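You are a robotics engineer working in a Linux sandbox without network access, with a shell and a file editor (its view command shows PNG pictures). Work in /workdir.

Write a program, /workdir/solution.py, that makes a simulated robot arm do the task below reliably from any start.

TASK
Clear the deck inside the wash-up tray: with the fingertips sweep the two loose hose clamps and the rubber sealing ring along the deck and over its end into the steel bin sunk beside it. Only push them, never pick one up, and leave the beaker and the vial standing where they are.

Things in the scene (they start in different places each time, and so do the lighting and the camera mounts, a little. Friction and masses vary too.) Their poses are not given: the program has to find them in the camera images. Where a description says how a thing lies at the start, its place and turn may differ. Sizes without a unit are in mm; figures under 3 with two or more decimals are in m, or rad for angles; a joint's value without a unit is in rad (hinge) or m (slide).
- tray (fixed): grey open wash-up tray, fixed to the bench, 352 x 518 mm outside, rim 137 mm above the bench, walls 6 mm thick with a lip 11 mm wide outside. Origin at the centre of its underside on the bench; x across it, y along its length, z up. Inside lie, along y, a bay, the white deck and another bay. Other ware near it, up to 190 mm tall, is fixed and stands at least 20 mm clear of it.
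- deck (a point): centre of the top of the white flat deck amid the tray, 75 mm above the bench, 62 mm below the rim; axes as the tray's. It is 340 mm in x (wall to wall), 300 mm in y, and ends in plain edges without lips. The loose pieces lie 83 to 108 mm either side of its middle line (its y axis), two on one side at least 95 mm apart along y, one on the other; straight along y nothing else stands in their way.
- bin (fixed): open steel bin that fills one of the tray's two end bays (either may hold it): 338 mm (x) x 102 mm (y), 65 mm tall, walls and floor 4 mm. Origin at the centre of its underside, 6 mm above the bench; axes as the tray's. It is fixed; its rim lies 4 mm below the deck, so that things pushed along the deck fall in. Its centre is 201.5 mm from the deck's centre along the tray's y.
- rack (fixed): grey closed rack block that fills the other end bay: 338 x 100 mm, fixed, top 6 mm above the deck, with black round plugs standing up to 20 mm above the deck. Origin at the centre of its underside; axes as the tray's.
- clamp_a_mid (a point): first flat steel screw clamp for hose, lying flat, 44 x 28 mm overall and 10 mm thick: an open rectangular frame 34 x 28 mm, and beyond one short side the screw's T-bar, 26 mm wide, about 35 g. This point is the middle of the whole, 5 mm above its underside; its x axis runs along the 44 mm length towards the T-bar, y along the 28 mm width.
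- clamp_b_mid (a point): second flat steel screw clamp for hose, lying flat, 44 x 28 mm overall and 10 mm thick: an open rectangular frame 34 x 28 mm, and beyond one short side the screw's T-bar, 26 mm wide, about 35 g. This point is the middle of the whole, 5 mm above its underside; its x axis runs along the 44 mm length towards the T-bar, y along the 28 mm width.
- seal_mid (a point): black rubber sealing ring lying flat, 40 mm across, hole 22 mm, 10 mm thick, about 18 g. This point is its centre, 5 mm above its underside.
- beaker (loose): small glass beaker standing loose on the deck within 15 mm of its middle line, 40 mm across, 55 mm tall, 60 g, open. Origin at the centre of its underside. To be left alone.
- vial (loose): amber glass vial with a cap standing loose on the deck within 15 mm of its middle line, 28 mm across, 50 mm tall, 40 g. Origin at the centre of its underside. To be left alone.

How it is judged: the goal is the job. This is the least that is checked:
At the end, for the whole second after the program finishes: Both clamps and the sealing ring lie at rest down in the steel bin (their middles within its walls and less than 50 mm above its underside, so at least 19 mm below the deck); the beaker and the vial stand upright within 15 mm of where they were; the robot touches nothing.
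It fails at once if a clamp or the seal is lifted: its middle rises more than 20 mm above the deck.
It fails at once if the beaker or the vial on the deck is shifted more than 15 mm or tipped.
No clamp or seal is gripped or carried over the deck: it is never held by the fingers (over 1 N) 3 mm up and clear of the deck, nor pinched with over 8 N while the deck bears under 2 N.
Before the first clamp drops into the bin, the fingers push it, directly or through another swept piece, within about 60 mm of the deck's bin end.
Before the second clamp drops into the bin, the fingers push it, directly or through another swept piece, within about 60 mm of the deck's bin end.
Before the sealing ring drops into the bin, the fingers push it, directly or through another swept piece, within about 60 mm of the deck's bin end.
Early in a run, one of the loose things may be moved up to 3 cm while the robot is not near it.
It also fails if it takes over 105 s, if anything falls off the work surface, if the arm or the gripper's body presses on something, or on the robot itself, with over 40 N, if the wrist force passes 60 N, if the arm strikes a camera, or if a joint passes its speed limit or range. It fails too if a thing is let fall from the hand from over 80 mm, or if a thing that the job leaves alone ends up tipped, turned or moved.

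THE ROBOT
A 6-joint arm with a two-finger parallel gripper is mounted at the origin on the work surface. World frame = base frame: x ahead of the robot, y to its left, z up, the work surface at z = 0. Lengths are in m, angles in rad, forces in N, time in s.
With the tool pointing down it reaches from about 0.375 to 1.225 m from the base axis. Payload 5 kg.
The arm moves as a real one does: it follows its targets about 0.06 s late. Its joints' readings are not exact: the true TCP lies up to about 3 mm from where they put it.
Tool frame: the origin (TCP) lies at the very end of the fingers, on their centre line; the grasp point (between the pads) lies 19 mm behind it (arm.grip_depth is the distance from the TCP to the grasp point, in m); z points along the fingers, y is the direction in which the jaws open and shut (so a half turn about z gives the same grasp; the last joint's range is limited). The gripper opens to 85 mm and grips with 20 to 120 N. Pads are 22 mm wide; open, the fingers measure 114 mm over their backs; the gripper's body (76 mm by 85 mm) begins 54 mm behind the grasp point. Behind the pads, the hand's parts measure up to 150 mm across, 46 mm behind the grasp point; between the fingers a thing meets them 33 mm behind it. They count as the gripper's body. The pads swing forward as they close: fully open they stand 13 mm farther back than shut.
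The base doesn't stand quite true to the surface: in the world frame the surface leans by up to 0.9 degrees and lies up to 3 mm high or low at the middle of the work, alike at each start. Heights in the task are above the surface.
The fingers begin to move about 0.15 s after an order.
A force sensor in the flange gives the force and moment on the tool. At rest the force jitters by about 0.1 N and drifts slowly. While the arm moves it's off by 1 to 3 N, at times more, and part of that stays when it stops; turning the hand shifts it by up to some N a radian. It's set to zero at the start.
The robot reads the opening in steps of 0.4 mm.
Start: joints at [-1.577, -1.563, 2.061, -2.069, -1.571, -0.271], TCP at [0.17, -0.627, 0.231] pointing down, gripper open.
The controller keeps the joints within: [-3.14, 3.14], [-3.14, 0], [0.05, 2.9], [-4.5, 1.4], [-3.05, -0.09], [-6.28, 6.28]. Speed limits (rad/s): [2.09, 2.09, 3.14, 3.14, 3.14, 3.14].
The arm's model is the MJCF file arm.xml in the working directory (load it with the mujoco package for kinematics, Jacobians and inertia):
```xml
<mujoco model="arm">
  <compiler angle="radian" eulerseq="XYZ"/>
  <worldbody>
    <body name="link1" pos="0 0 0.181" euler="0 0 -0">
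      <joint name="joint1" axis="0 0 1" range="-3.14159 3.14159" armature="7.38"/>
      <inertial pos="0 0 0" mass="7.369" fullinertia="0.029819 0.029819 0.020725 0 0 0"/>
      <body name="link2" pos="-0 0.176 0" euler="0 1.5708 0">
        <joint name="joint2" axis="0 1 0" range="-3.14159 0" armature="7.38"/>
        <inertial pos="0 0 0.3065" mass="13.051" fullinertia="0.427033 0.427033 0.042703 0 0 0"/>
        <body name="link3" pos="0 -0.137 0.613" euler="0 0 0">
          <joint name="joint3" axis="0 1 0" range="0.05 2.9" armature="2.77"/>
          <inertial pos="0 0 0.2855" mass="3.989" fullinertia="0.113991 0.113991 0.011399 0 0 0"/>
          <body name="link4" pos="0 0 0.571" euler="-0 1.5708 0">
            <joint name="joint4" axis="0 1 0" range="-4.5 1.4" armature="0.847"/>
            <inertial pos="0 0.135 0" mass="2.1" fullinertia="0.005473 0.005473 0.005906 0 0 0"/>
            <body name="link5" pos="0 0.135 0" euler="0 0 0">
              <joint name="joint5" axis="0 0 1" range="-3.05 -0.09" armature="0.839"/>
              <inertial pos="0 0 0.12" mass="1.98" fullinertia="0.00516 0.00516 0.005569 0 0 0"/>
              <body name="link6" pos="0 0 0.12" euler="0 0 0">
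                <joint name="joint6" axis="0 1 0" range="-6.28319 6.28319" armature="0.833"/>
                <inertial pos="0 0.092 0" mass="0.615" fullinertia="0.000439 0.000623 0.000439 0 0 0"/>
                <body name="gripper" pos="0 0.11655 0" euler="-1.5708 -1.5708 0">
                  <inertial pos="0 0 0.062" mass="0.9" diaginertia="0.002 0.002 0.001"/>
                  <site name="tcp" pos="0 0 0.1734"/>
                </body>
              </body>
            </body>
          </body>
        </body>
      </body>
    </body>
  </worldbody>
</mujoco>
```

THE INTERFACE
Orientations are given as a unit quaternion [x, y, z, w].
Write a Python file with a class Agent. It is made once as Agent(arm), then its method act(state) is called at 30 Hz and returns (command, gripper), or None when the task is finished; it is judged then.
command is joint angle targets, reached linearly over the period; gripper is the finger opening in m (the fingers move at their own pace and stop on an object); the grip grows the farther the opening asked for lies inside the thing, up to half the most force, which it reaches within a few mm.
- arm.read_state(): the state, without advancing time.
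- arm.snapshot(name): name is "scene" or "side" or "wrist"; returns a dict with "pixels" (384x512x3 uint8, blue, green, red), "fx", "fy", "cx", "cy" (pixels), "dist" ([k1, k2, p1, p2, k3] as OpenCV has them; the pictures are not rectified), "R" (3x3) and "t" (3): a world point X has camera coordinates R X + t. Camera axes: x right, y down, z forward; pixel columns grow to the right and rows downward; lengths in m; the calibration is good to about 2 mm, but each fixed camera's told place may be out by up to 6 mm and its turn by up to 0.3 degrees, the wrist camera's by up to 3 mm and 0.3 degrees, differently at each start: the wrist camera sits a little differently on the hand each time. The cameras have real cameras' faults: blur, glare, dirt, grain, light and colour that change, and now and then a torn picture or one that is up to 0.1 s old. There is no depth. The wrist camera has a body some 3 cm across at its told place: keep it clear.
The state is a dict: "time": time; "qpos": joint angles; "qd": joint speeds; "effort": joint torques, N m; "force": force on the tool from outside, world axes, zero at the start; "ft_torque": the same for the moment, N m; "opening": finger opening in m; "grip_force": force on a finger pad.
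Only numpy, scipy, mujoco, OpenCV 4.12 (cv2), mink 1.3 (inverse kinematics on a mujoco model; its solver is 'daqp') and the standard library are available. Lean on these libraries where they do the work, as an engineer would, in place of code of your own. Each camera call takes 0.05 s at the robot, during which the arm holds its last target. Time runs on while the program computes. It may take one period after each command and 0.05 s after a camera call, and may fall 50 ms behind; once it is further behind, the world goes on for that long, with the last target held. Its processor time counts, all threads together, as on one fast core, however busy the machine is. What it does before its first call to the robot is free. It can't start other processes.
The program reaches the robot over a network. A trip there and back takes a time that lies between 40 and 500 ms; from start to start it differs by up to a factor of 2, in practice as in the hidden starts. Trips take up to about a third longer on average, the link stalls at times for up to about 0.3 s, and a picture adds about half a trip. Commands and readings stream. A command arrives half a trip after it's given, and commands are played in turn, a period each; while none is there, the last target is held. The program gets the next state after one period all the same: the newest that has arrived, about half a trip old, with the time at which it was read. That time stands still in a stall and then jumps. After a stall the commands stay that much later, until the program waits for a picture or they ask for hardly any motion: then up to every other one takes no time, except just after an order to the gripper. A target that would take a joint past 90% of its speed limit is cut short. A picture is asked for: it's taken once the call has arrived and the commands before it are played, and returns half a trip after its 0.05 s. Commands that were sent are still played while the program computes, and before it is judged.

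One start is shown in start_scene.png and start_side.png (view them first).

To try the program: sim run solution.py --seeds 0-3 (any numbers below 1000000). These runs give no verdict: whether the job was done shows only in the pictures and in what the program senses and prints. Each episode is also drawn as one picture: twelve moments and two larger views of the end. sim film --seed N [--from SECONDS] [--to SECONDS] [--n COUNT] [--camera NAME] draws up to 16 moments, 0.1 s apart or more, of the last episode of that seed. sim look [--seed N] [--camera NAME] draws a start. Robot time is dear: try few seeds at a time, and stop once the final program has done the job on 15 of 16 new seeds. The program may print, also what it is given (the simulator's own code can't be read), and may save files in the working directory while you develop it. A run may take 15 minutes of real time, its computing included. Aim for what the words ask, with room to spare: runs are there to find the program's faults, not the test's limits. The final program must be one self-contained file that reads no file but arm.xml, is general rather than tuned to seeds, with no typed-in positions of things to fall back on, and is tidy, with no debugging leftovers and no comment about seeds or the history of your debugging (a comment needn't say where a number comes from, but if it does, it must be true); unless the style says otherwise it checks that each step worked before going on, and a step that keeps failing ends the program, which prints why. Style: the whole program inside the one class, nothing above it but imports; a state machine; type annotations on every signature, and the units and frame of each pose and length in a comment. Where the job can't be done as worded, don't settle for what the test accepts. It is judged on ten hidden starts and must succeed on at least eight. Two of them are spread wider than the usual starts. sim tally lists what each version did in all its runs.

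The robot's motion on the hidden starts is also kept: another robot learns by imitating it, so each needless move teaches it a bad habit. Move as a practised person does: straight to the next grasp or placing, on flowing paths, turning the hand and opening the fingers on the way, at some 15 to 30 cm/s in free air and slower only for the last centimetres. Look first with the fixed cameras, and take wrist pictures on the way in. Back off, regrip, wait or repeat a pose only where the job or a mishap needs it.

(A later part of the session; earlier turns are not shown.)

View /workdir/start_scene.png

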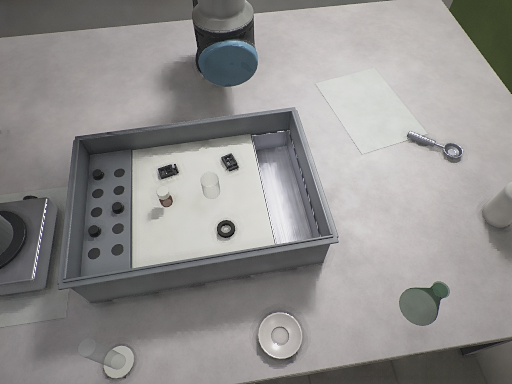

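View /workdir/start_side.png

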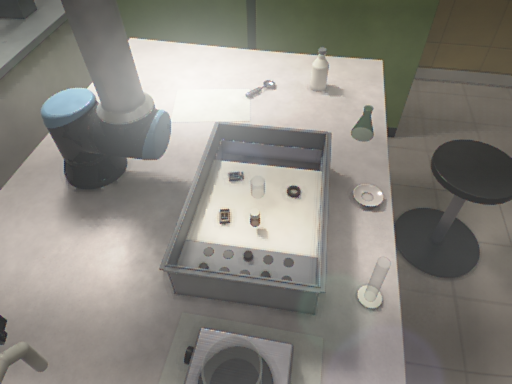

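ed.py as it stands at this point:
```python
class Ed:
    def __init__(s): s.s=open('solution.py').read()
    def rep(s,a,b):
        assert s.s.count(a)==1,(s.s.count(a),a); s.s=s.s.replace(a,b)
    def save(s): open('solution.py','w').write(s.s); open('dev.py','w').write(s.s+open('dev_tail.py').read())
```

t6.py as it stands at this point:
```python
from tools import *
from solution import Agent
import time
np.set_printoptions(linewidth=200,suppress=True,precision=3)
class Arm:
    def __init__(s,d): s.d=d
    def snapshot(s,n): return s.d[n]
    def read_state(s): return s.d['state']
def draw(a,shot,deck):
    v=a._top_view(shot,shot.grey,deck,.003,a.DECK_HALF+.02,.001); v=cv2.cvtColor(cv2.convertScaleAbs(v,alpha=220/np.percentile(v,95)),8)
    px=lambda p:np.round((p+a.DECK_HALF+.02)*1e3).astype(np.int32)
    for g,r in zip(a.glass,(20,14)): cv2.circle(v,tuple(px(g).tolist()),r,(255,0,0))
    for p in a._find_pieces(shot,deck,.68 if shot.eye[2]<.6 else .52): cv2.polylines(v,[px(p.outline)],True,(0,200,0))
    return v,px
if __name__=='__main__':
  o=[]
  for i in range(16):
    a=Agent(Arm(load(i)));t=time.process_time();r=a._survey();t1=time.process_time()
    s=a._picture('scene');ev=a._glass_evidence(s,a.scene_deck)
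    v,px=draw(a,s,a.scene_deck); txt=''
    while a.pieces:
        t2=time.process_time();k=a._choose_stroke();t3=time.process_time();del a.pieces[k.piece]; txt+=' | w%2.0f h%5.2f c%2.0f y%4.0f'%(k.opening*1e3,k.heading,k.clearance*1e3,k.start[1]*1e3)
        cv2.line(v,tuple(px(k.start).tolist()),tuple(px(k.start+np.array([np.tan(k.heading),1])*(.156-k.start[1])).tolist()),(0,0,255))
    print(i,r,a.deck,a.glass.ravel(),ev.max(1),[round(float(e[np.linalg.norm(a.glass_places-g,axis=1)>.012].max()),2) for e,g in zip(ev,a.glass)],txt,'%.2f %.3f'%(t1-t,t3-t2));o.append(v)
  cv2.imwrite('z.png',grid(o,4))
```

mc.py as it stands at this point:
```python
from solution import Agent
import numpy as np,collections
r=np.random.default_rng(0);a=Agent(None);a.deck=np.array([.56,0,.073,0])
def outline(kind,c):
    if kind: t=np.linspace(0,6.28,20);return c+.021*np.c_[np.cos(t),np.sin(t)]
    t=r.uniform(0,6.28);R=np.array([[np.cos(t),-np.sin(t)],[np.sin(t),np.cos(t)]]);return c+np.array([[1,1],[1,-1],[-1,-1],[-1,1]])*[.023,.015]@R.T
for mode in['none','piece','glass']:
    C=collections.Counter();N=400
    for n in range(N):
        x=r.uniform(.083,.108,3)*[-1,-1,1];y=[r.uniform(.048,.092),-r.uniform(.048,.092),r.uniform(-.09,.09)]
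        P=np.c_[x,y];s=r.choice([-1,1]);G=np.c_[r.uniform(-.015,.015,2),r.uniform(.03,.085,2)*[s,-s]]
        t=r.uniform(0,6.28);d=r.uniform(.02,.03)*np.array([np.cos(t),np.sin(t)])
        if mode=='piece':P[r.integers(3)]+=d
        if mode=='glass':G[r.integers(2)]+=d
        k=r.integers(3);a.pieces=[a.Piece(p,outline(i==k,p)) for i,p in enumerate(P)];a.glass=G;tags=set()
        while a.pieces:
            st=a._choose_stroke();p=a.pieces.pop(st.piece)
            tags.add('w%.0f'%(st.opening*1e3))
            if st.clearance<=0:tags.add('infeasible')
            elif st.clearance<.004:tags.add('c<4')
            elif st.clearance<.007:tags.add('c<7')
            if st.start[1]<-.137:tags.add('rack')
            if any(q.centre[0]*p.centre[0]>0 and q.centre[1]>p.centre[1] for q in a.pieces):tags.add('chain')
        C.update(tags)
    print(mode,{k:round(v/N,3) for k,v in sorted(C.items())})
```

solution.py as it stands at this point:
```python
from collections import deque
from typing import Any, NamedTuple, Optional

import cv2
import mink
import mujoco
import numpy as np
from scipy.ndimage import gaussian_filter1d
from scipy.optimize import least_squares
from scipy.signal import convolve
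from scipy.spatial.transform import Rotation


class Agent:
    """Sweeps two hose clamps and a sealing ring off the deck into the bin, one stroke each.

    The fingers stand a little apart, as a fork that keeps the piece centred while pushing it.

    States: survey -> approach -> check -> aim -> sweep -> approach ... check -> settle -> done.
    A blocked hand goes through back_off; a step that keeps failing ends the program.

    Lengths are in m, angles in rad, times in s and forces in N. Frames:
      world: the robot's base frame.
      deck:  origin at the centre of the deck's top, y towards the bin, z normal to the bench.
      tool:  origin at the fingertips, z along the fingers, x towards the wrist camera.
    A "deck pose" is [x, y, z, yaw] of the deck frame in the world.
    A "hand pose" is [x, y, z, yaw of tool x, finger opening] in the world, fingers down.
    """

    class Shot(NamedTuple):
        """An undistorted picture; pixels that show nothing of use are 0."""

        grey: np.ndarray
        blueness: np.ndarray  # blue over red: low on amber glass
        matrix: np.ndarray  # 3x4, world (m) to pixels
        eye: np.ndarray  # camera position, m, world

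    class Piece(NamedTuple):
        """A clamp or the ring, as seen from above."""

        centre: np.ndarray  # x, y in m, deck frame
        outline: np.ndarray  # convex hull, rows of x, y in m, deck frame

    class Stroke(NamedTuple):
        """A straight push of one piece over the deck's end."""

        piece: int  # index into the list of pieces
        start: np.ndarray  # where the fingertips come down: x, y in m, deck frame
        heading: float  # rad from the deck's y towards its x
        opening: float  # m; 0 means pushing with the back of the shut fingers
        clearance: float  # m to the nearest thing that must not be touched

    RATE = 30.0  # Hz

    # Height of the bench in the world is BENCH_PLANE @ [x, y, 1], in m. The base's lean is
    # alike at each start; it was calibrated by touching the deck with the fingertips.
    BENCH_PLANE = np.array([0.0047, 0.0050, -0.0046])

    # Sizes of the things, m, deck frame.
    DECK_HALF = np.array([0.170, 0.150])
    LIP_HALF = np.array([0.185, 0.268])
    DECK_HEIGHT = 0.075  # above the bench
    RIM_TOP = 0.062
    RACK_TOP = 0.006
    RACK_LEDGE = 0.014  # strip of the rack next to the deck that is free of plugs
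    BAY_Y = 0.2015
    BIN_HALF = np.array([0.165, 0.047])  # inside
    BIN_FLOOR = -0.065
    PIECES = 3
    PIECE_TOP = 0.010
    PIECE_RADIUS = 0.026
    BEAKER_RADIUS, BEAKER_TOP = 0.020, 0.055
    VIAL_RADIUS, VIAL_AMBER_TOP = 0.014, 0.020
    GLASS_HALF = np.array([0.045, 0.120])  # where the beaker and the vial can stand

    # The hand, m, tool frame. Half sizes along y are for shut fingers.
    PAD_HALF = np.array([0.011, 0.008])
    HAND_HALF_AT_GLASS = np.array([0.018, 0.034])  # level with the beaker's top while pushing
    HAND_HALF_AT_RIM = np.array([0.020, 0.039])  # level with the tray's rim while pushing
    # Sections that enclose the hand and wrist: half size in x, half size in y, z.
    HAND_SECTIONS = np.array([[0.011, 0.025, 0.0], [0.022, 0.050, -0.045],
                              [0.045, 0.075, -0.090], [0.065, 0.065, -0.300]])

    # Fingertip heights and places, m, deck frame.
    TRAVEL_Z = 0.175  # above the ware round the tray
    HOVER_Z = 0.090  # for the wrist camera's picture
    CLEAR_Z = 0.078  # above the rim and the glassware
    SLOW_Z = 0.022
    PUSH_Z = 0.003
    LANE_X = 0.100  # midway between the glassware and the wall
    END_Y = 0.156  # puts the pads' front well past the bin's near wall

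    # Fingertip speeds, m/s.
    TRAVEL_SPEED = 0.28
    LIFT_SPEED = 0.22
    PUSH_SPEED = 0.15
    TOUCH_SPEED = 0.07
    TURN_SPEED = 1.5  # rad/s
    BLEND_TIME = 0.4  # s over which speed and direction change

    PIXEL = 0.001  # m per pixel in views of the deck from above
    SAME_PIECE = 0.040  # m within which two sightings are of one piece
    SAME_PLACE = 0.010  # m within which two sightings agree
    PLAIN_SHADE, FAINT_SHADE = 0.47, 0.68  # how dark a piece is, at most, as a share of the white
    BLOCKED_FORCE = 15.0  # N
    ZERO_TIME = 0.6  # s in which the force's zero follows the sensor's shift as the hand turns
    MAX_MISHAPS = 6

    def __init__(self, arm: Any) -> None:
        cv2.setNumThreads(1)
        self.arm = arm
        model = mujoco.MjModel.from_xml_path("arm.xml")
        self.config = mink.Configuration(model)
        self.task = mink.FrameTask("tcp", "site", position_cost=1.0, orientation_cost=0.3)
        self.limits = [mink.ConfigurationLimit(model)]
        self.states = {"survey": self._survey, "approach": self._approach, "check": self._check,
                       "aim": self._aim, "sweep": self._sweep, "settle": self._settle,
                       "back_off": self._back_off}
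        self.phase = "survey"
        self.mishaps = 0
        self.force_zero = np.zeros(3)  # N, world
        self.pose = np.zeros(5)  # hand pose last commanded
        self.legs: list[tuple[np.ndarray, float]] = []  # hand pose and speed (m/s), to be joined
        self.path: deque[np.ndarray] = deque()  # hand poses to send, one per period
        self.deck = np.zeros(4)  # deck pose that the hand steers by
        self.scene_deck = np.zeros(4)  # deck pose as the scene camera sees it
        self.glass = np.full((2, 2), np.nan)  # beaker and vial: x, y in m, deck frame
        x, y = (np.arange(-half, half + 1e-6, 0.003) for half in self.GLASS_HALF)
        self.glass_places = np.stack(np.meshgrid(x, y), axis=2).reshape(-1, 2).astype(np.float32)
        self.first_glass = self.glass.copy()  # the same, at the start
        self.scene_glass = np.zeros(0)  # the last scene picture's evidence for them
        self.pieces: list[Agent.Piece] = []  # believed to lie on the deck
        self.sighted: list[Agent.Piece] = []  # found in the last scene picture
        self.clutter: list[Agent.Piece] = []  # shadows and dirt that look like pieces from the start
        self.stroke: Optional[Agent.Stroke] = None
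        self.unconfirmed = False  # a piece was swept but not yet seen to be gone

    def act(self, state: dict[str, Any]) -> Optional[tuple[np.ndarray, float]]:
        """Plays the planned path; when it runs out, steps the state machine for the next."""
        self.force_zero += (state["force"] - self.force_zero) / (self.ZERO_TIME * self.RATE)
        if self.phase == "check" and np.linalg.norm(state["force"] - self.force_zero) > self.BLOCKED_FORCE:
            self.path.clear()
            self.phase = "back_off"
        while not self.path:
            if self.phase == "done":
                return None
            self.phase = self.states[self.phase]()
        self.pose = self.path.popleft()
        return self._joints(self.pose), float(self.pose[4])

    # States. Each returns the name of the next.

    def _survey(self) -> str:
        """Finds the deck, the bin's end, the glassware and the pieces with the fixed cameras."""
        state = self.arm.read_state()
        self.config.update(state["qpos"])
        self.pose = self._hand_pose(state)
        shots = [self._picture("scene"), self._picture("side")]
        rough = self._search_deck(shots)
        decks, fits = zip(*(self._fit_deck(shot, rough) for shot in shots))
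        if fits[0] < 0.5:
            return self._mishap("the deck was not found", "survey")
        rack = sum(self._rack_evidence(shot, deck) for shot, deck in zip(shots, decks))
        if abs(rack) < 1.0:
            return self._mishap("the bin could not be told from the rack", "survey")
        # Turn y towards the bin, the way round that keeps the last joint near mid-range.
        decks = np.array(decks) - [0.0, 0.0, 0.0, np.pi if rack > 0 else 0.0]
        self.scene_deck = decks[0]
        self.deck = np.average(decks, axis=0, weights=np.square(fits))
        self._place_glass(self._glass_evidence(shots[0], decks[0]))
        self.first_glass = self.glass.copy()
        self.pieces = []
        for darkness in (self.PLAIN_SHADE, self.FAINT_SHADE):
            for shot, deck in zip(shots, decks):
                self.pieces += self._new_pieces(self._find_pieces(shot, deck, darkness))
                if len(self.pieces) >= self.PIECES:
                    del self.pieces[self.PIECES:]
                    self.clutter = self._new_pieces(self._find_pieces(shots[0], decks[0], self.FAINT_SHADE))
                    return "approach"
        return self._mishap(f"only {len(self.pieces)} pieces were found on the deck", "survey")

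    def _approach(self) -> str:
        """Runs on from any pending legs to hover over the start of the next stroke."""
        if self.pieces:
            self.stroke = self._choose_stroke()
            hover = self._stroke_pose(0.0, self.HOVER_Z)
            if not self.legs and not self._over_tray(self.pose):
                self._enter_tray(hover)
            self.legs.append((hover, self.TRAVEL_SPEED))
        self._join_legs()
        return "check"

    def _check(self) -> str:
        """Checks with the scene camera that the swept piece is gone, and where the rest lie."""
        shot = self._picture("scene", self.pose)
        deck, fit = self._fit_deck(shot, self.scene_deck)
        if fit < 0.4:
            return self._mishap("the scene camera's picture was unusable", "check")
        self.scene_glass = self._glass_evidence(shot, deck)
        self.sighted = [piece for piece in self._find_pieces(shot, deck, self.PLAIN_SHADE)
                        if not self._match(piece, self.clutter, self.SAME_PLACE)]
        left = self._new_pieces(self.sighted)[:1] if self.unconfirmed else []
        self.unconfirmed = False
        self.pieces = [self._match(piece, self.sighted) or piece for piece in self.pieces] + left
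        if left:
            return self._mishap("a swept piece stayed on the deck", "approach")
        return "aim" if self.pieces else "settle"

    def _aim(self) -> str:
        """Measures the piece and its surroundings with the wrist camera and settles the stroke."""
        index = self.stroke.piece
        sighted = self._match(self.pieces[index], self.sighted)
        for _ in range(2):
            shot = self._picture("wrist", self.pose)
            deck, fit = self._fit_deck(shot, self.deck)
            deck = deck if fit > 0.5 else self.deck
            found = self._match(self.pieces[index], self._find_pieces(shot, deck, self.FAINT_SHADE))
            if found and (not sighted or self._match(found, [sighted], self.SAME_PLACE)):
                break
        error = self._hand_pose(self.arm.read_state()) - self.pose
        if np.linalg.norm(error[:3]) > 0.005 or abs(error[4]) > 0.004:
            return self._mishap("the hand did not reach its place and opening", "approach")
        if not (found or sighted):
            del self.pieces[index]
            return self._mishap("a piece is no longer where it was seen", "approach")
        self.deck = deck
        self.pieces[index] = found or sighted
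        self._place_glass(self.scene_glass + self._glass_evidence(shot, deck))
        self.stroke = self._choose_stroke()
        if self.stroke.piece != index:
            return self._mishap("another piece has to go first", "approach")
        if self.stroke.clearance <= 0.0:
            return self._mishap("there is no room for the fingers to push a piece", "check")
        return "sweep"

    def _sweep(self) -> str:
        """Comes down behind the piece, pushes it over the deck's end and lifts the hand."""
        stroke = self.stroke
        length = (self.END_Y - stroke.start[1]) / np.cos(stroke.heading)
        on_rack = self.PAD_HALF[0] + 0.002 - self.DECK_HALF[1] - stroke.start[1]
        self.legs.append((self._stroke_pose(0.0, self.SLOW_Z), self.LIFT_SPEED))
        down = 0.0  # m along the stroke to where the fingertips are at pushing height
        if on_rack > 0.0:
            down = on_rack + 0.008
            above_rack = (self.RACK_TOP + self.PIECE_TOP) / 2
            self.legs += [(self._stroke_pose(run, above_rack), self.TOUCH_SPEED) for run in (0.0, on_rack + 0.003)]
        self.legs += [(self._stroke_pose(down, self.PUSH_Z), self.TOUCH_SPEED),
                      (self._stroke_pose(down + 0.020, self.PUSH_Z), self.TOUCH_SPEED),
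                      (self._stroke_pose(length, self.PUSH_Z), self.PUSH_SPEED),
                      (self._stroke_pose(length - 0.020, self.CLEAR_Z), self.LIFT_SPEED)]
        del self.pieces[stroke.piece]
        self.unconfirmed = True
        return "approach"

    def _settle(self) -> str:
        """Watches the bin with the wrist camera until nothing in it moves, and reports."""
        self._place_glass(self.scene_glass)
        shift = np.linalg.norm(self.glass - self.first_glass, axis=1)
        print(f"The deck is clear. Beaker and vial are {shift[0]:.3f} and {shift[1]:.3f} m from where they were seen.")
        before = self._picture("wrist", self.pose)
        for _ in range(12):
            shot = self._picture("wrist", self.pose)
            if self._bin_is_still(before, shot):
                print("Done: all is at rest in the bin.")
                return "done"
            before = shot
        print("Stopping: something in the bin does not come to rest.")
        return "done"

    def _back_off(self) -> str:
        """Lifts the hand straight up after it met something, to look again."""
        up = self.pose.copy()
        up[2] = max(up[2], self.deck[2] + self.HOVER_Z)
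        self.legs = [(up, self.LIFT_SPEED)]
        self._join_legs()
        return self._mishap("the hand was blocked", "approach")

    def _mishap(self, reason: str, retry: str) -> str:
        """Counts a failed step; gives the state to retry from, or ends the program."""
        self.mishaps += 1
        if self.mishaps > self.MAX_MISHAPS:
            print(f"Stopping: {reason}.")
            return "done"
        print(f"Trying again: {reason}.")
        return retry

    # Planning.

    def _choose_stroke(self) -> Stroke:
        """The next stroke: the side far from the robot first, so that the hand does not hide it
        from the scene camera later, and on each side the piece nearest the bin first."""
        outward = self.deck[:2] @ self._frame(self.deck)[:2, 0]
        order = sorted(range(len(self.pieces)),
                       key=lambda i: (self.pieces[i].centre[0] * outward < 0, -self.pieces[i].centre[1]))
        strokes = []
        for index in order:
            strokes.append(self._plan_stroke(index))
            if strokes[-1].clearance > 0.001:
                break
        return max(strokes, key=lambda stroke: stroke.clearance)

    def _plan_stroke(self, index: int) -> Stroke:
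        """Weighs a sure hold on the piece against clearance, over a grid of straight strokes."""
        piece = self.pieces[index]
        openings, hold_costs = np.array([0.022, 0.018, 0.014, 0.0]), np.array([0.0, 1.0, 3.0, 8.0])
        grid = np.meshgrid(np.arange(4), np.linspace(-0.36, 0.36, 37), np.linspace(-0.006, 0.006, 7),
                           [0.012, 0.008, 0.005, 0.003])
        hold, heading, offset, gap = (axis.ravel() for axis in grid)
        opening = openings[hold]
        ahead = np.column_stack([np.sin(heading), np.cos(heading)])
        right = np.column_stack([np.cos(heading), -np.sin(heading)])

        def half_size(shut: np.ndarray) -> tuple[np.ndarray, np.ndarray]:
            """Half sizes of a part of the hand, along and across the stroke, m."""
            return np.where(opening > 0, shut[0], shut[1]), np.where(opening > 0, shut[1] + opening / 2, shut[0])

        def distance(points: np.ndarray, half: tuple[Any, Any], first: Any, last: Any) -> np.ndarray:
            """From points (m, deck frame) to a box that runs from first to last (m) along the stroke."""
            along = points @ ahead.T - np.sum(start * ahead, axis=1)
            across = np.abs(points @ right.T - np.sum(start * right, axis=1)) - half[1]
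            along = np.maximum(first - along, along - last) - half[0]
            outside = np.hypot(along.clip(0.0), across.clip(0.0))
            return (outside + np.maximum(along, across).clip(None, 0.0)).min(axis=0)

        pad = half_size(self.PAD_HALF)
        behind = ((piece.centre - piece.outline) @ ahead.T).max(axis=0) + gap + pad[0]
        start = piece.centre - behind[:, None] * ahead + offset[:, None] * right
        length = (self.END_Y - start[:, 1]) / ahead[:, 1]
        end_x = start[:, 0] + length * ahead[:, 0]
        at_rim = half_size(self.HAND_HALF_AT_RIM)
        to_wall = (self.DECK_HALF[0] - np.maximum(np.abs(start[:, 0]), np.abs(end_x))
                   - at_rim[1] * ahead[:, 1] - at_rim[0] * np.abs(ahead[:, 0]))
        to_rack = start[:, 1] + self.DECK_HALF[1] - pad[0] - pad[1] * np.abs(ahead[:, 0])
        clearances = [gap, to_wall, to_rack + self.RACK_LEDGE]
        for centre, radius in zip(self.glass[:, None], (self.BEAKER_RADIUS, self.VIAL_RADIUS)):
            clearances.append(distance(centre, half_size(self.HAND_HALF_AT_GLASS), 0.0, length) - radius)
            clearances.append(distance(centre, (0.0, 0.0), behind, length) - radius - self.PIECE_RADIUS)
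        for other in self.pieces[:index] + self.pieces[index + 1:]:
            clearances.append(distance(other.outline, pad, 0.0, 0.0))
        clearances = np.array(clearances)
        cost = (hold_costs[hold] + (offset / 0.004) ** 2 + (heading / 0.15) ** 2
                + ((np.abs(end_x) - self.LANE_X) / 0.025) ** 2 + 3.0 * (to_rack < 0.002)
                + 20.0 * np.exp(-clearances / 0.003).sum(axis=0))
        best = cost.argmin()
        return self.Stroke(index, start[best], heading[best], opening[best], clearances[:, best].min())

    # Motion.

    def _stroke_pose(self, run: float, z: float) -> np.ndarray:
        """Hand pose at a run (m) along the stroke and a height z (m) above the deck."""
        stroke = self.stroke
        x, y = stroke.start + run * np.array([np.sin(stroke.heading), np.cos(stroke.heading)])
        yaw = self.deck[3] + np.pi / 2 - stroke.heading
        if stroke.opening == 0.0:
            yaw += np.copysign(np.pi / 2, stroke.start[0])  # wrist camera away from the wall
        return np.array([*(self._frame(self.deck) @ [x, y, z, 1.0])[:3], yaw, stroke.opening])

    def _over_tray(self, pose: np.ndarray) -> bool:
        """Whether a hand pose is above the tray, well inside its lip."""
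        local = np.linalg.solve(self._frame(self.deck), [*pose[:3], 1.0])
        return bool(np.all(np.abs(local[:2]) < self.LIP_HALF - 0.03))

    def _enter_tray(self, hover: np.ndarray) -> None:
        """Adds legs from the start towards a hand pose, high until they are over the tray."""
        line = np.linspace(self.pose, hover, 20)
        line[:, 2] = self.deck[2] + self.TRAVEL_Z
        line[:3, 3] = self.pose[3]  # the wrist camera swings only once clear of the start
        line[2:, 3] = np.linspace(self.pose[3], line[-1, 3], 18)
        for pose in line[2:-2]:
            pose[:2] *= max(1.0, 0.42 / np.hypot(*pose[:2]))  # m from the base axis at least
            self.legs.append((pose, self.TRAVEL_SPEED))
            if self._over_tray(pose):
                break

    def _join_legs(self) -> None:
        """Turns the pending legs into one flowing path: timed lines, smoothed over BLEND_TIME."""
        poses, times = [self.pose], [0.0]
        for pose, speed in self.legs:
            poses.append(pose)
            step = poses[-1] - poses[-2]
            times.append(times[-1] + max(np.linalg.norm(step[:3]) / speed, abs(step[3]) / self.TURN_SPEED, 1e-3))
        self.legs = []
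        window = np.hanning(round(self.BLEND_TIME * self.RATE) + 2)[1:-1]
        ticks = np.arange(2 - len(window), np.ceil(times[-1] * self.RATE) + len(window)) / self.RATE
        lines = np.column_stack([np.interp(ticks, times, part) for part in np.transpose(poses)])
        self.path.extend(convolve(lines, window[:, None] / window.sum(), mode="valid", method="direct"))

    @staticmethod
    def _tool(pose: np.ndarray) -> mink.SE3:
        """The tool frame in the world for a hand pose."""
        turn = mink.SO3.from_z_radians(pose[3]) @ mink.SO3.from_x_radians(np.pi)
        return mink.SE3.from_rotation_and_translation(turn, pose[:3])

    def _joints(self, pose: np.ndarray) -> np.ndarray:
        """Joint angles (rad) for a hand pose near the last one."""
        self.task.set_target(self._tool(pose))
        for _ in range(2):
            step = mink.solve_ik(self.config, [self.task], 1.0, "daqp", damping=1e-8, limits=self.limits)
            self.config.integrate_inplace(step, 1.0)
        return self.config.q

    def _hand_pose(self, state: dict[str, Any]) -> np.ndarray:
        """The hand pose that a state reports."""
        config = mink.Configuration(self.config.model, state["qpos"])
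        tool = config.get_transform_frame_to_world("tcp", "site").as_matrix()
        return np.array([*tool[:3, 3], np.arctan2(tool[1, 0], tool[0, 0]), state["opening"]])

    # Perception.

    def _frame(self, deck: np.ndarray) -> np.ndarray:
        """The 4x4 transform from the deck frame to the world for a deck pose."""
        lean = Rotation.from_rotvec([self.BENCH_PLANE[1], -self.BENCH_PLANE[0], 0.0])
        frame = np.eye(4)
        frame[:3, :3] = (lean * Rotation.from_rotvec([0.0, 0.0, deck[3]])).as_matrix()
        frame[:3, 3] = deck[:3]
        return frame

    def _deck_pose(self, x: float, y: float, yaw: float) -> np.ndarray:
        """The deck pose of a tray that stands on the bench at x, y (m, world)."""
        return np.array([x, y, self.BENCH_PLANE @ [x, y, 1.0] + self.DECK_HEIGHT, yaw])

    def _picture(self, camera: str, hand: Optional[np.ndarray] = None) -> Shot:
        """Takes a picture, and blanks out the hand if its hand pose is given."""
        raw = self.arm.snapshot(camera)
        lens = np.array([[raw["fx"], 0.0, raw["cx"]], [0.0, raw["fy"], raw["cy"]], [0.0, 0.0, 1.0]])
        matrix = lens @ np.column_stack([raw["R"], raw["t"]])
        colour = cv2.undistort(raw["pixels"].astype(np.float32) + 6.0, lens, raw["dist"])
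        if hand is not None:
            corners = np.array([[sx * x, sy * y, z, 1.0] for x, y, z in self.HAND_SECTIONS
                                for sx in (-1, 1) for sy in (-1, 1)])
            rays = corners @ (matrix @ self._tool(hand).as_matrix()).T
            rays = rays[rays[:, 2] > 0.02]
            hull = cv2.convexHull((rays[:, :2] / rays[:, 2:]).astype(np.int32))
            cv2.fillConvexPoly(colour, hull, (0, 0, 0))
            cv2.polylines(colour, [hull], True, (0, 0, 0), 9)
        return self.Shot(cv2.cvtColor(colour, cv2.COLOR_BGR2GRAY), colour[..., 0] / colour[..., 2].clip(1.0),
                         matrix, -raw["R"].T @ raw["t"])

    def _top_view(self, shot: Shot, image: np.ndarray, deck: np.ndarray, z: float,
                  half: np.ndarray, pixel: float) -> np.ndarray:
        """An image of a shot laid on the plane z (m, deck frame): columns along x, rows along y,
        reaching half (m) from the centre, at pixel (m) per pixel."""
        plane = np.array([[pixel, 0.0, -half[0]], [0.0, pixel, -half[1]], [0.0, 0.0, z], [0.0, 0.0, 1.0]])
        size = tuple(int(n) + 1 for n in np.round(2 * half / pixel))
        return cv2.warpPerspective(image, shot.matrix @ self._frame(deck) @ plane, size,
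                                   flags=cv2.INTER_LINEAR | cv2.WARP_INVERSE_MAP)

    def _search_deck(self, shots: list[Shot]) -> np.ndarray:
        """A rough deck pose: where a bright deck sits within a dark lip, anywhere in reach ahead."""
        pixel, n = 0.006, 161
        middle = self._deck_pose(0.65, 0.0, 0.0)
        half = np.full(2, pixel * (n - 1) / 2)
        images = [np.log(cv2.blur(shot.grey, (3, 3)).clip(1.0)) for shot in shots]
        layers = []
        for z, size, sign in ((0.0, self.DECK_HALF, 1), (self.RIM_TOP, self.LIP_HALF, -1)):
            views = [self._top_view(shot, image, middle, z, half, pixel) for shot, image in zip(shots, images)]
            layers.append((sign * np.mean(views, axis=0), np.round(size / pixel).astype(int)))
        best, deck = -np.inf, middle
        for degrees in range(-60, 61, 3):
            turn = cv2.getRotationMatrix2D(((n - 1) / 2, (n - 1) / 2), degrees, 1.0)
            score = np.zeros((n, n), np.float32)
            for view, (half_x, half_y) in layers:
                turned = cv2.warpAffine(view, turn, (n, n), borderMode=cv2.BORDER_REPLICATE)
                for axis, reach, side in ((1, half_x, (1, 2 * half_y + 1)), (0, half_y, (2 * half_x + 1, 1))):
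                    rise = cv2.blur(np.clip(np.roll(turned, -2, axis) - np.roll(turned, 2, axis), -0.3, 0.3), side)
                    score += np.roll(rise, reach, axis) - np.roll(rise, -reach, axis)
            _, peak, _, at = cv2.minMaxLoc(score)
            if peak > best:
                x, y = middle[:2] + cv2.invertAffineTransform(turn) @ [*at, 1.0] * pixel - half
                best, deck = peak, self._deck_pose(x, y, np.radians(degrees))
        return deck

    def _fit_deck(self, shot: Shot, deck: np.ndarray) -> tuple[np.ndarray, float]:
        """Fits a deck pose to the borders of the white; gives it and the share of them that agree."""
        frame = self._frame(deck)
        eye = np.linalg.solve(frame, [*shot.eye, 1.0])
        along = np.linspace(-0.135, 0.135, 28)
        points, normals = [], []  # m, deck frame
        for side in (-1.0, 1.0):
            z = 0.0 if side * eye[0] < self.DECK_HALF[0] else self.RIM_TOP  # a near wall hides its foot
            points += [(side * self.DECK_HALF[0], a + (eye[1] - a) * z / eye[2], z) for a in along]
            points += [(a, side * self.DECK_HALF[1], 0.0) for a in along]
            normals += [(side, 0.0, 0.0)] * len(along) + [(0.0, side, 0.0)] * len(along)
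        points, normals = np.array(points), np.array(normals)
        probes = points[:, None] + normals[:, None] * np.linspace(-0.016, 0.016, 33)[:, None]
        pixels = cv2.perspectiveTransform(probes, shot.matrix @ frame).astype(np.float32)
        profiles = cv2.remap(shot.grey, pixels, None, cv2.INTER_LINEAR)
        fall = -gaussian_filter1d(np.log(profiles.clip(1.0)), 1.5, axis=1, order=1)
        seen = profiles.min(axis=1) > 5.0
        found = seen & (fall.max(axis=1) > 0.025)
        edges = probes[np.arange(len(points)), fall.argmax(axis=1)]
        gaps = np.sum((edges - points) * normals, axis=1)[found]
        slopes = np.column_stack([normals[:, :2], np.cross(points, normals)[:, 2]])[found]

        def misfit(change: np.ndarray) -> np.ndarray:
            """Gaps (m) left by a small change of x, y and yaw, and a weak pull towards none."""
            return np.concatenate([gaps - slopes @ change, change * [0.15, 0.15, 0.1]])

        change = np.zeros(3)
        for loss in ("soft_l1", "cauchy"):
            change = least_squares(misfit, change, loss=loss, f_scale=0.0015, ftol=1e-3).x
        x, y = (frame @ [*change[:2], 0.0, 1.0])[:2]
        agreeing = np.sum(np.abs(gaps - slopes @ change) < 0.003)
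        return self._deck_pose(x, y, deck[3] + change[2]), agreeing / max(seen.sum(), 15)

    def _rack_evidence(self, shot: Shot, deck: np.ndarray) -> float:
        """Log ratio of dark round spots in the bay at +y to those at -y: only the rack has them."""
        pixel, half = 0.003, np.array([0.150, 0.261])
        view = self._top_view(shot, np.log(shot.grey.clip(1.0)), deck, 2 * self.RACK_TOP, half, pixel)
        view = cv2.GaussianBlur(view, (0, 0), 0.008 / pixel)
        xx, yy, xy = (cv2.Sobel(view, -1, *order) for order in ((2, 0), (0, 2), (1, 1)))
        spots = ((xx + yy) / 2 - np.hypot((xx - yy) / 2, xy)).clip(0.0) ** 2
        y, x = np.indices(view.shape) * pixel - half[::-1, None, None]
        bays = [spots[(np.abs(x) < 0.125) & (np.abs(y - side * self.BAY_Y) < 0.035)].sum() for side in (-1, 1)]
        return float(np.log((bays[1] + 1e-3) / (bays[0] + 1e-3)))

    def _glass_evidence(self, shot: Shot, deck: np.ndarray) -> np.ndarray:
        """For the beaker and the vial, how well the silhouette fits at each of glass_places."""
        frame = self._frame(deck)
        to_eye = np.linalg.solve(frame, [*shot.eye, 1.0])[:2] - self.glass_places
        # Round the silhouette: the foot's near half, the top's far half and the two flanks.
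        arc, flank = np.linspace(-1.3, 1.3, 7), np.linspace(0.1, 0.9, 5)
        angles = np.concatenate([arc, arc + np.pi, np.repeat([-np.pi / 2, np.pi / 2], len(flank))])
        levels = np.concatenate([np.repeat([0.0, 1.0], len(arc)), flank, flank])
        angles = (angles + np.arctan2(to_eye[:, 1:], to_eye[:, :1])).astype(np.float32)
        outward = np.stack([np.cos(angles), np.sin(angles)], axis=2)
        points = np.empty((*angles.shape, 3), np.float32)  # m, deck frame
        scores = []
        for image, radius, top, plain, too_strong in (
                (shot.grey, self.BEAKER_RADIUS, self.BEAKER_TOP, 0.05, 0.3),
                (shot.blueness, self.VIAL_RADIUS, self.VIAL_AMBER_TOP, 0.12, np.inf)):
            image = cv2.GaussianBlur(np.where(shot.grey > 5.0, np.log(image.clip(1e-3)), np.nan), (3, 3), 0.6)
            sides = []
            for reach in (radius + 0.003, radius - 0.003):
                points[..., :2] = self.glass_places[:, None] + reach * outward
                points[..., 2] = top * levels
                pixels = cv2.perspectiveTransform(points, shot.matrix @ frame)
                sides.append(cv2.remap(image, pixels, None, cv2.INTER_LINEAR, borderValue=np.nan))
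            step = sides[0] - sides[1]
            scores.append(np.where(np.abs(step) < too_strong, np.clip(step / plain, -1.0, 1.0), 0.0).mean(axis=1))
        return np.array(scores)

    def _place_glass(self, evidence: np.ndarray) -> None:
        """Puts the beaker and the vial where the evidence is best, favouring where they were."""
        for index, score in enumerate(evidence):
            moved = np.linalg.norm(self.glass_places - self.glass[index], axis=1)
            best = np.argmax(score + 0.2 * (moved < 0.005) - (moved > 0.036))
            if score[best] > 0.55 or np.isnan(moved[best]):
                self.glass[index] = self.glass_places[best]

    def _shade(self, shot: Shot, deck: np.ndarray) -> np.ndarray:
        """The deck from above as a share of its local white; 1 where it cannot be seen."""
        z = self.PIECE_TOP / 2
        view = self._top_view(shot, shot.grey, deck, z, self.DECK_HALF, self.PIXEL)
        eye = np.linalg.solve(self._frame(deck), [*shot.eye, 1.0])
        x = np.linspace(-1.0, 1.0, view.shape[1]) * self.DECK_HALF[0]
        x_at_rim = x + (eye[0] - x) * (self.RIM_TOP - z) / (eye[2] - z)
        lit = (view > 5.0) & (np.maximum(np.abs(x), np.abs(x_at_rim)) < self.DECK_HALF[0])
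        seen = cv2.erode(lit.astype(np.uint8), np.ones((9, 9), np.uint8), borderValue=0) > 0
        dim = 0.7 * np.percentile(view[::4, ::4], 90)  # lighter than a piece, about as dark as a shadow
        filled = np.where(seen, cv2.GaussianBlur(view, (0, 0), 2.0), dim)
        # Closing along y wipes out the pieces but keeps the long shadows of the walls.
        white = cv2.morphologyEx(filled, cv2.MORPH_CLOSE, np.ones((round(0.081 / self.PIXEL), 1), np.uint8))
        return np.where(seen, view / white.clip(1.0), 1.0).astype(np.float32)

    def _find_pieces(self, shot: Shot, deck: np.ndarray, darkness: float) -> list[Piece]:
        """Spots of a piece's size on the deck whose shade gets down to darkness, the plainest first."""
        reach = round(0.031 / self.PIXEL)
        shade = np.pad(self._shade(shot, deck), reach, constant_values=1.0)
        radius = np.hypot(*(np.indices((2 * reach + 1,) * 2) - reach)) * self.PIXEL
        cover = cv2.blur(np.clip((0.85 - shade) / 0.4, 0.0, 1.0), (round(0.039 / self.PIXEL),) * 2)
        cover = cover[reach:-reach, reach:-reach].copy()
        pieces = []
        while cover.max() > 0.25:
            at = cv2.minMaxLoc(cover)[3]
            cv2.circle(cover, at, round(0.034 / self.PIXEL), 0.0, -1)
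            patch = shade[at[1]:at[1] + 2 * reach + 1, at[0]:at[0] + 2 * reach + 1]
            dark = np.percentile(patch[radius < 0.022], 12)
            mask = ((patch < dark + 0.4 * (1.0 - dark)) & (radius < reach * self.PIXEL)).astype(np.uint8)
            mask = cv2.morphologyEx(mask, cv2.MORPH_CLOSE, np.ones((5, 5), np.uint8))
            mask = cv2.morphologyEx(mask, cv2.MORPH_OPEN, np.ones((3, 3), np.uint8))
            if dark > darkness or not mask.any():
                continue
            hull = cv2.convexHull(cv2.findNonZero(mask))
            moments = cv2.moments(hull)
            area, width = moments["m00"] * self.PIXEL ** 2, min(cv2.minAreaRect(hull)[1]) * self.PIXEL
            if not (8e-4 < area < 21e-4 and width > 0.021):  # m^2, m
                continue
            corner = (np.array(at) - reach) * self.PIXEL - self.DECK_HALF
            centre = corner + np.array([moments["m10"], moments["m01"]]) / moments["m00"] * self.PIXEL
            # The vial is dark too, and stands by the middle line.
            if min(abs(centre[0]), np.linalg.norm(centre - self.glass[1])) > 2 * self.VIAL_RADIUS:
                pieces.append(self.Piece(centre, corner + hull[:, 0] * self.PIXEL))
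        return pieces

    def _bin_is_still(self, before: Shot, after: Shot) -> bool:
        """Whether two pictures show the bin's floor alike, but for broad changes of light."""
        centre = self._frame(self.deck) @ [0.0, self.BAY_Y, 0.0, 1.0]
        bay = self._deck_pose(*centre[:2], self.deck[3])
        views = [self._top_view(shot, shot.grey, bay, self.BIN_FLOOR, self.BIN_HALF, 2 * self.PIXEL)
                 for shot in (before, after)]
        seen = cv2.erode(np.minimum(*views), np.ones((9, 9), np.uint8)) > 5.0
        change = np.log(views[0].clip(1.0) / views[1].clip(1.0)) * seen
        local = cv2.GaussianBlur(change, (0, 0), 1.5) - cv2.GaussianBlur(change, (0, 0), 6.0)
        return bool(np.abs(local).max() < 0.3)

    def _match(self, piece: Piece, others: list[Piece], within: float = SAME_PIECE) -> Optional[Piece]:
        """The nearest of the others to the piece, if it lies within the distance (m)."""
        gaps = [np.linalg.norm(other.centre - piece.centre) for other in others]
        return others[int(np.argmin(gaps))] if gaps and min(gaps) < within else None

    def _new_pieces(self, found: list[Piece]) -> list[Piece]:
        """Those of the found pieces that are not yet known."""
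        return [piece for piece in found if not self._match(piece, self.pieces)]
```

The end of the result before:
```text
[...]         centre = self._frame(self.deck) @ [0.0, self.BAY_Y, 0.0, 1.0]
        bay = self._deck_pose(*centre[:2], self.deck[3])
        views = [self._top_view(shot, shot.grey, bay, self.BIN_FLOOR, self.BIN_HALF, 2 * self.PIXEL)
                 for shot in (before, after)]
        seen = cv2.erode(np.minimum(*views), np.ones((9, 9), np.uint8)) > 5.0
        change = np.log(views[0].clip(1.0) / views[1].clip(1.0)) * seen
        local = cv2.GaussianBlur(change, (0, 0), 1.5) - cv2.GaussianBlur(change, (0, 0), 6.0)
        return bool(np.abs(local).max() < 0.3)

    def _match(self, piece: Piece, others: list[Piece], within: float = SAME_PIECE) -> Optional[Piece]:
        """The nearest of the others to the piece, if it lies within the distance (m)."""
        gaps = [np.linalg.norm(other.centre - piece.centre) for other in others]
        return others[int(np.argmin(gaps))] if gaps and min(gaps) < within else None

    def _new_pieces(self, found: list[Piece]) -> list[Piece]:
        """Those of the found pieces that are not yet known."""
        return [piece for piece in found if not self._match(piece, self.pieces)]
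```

```bash
cd /workdir; python - <<'E'
from ed import Ed
e=Ed();rep=e.rep
rep('''        self.pieces[index] = found or sighted
''','''        if found and sighted:  # the neighbours keep their places relative to this piece
            shift = found.centre - sighted.centre
            self.pieces = [self.Piece(piece.centre + shift, piece.outline + shift) for piece in self.pieces]
        self.pieces[index] = found or sighted
''')
rep("SAME_PLACE = 0.010","SAME_PLACE = 0.012")
rep("[0.185, 0.268]","[0.187, 0.270]")
rep('''        self.first_glass = self.glass.copy()  # the same, at the start
        self.scene_glass = np.zeros(0)  # the last scene picture's evidence for them
''','''        self.scene_glass = np.zeros(0)  # the last scene picture's evidence at each of those places
''')
rep('''        x, y = (np.arange(-half, half + 1e-6, 0.003) for half in self.GLASS_HALF)
''','''        self.first_glass = self.glass.copy()  # the same, at the start
        x, y = (np.arange(-half, half + 1e-6, 0.003) for half in self.GLASS_HALF)  # m, deck frame
''')
rep('''        order = sorted(range(len(self.pieces)),
                       key=lambda i: (self.pieces[i].centre[0] * outward < 0, -self.pieces[i].centre[1]))
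        strokes = []
        for index in order:
            strokes.append(self._plan_stroke(index))
            if strokes[-1].clearance > 0.001:
                break
        return max(strokes, key=lambda stroke: stroke.clearance)
''','''        x, y = np.transpose([piece.centre for piece in self.pieces])  # m, deck frame
        strokes = []
        for index in np.lexsort((-y, x * outward < 0)):
            strokes.append(self._plan_stroke(int(index)))
            if strokes[-1].clearance > 0.001:
                break
        return strokes[np.argmax([stroke.clearance for stroke in strokes])]
''')
rep('''        openings, hold_costs = np.array([0.022, 0.018, 0.014, 0.0]), np.array([0.0, 1.0, 3.0, 8.0])
''','''        # A narrower fork needs less room but holds a clamp less surely; shut fingers least.
        openings, hold_costs = np.array([0.022, 0.018, 0.014, 0.0]), np.array([0.0, 1.0, 3.0, 8.0])
        # Opening, heading (rad), offset (m) to the right of the piece's centre, gap (m) behind it.
''')
rep('''        pad = half_size(self.PAD_HALF)
''','''        # Places and lengths below are in m, deck frame, one for each stroke of the grid.
        pad = half_size(self.PAD_HALF)
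''')
rep('''        on_rack = self.PAD_HALF[0] + 0.002 - self.DECK_HALF[1] - stroke.start[1]
''','''        on_rack = self.PAD_HALF[0] + 0.002 - self.DECK_HALF[1] - stroke.start[1]  # m of overlap with it
''')
rep("/ np.cos(stroke.heading)\n","/ np.cos(stroke.heading)  # m along the stroke\n")
rep("anywhere in reach ahead.\"\"\"\n        pixel, n = 0.006, 161\n        middle = self._deck_pose(0.65, 0.0, 0.0)\n","anywhere in reach ahead.\"\"\"\n        pixel, n = 0.006, 161  # m per pixel, pixels a side\n        middle = self._deck_pose(0.65, 0.0, 0.0)  # of the searched square, m, world\n")
rep("np.array([0.150, 0.261])\n","np.array([0.150, 0.261])  # m, deck frame\n")
e.save()
E
python t6.py | cut -c1-3,100- | head -4; python mc.py; awk 'length>115' solution.py; sim run solution.py --seeds 100-107
```

```text
0 a| w22 h-0.04 c12 y -70 | w22 h 0.00 c11 y  15 | w22 h 0.00 c12 y-105 0.26 0.006
1 a| w22 h-0.04 c12 y -40 | w22 h 0.02 c12 y  33 | w22 h 0.00 c12 y-103 0.24 0.005
2 a| w22 h 0.00 c12 y-109 | w22 h 0.02 c12 y  26 | w22 h 0.02 c12 y-107 0.24 0.006
3 a| w22 h 0.00 c12 y -10 | w22 h 0.02 c12 y  18 | w22 h 0.02 c12 y-115 0.26 0.007
none {'c<7': 0.007, 'rack': 0.01, 'w22': 1.0}
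piece {'c<4': 0.003, 'c<7': 0.09, 'rack': 0.058, 'w0': 0.095, 'w14': 0.013, 'w18': 0.142, 'w22': 1.0}
glass {'c<7': 0.037, 'w0': 0.033, 'w14': 0.007, 'w18': 0.075, 'w22': 1.0}
        print(f"The deck is clear. Beaker and vial are {shift[0]:.3f} and {shift[1]:.3f} m from where they were seen.")
seed 100: ran (18.41 s, 0.07 s of it while the program computed)
  peaks (forces smoothed over 0.04 s; joint_speed as a share of its limit): {'wrist_N': 4.4, 'joint_speed': 0.28}
  printed:
    The deck is clear. Beaker and vial are 0.003 and 0.000 m from where they were seen.
    Done: all is at rest in the bin.
seed 101: ran (19.59 s, 0.07 s of it while the program computed)
  peaks (forces smoothed over 0.04 s; joint_speed as a share of its limit): {'wrist_N': 4.53, 'joint_speed': 0.26}
  printed:
    The deck is clear. Beaker and vial are 0.003 and 0.004 m from where they were seen.
    Done: all is at rest in the bin.
seed 102: ran (19.88 s)
  peaks (forces smoothed over 0.04 s; joint_speed as a share of its limit): {'wrist_N': 3.26, 'joint_speed': 0.33}
  printed:
    The deck is clear. Beaker and vial are 0.000 and 0.000 m from where they were seen.
    Done: all is at rest in the bin.
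seed 103: ran (19.5 s)
  peaks (forces smoothed over 0.04 s; joint_speed as a share of its limit): {'wrist_N': 2.07, 'joint_speed': 0.28}
  printed:
    The deck is clear. Beaker and vial are 0.007 and 0.000 m from where they were seen.
    Done: all is at rest in the bin.
seed 104: ran (18.77 s)
  peaks (forces smoothed over 0.04 s; joint_speed as a share of its limit): {'wrist_N': 4.19, 'joint_speed': 0.32}
  printed:
    The deck is clear. Beaker and vial are 0.000 and 0.000 m from where they were seen.
    Done: all is at rest in the bin.
seed 105: ran (21.04 s, 0.05 s of it while the program computed)
  peaks (forces smoothed over 0.04 s; joint_speed as a share of its limit): {'wrist_N': 3.07, 'joint_speed': 0.28}
  printed:
    The deck is clear. Beaker and vial are 0.000 and 0.000 m from where they were seen.
    Done: all is at rest in the bin.
seed 106: ran (19.95 s)
  peaks (forces smoothed over 0.04 s; joint_speed as a share of its limit): {'wrist_N': 4.5, 'joint_speed': 0.3}
  printed:
    The deck is clear. Beaker and vial are 0.003 and 0.003 m from where they were seen.
    Done: all is at rest in the bin.
seed 107: ran (20.73 s, 0.08 s of it while the program computed)
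  peaks (forces smoothed over 0.04 s; joint_speed as a share of its limit): {'wrist_N': 4.43, 'joint_speed': 0.29}
  printed:
    The deck is clear. Beaker and vial are 0.003 and 0.000 m from where they were seen.
    Done: all is at rest in the bin.
seed 100 drawn, picture: /workdir/pics/film_41_100.png
seed 101 drawn, picture: /workdir/pics/film_41_101.png
seed 102 drawn, picture: /workdir/pics/film_41_102.png
seed 103 drawn, picture: /workdir/pics/film_41_103.png
seed 104 drawn, picture: /workdir/pics/film_41_104.png
seed 105 drawn, picture: /workdir/pics/film_41_105.png
seed 106 drawn, picture: /workdir/pics/film_41_106.png
seed 107 drawn, picture: /workdir/pics/film_41_107.png
8 run
```

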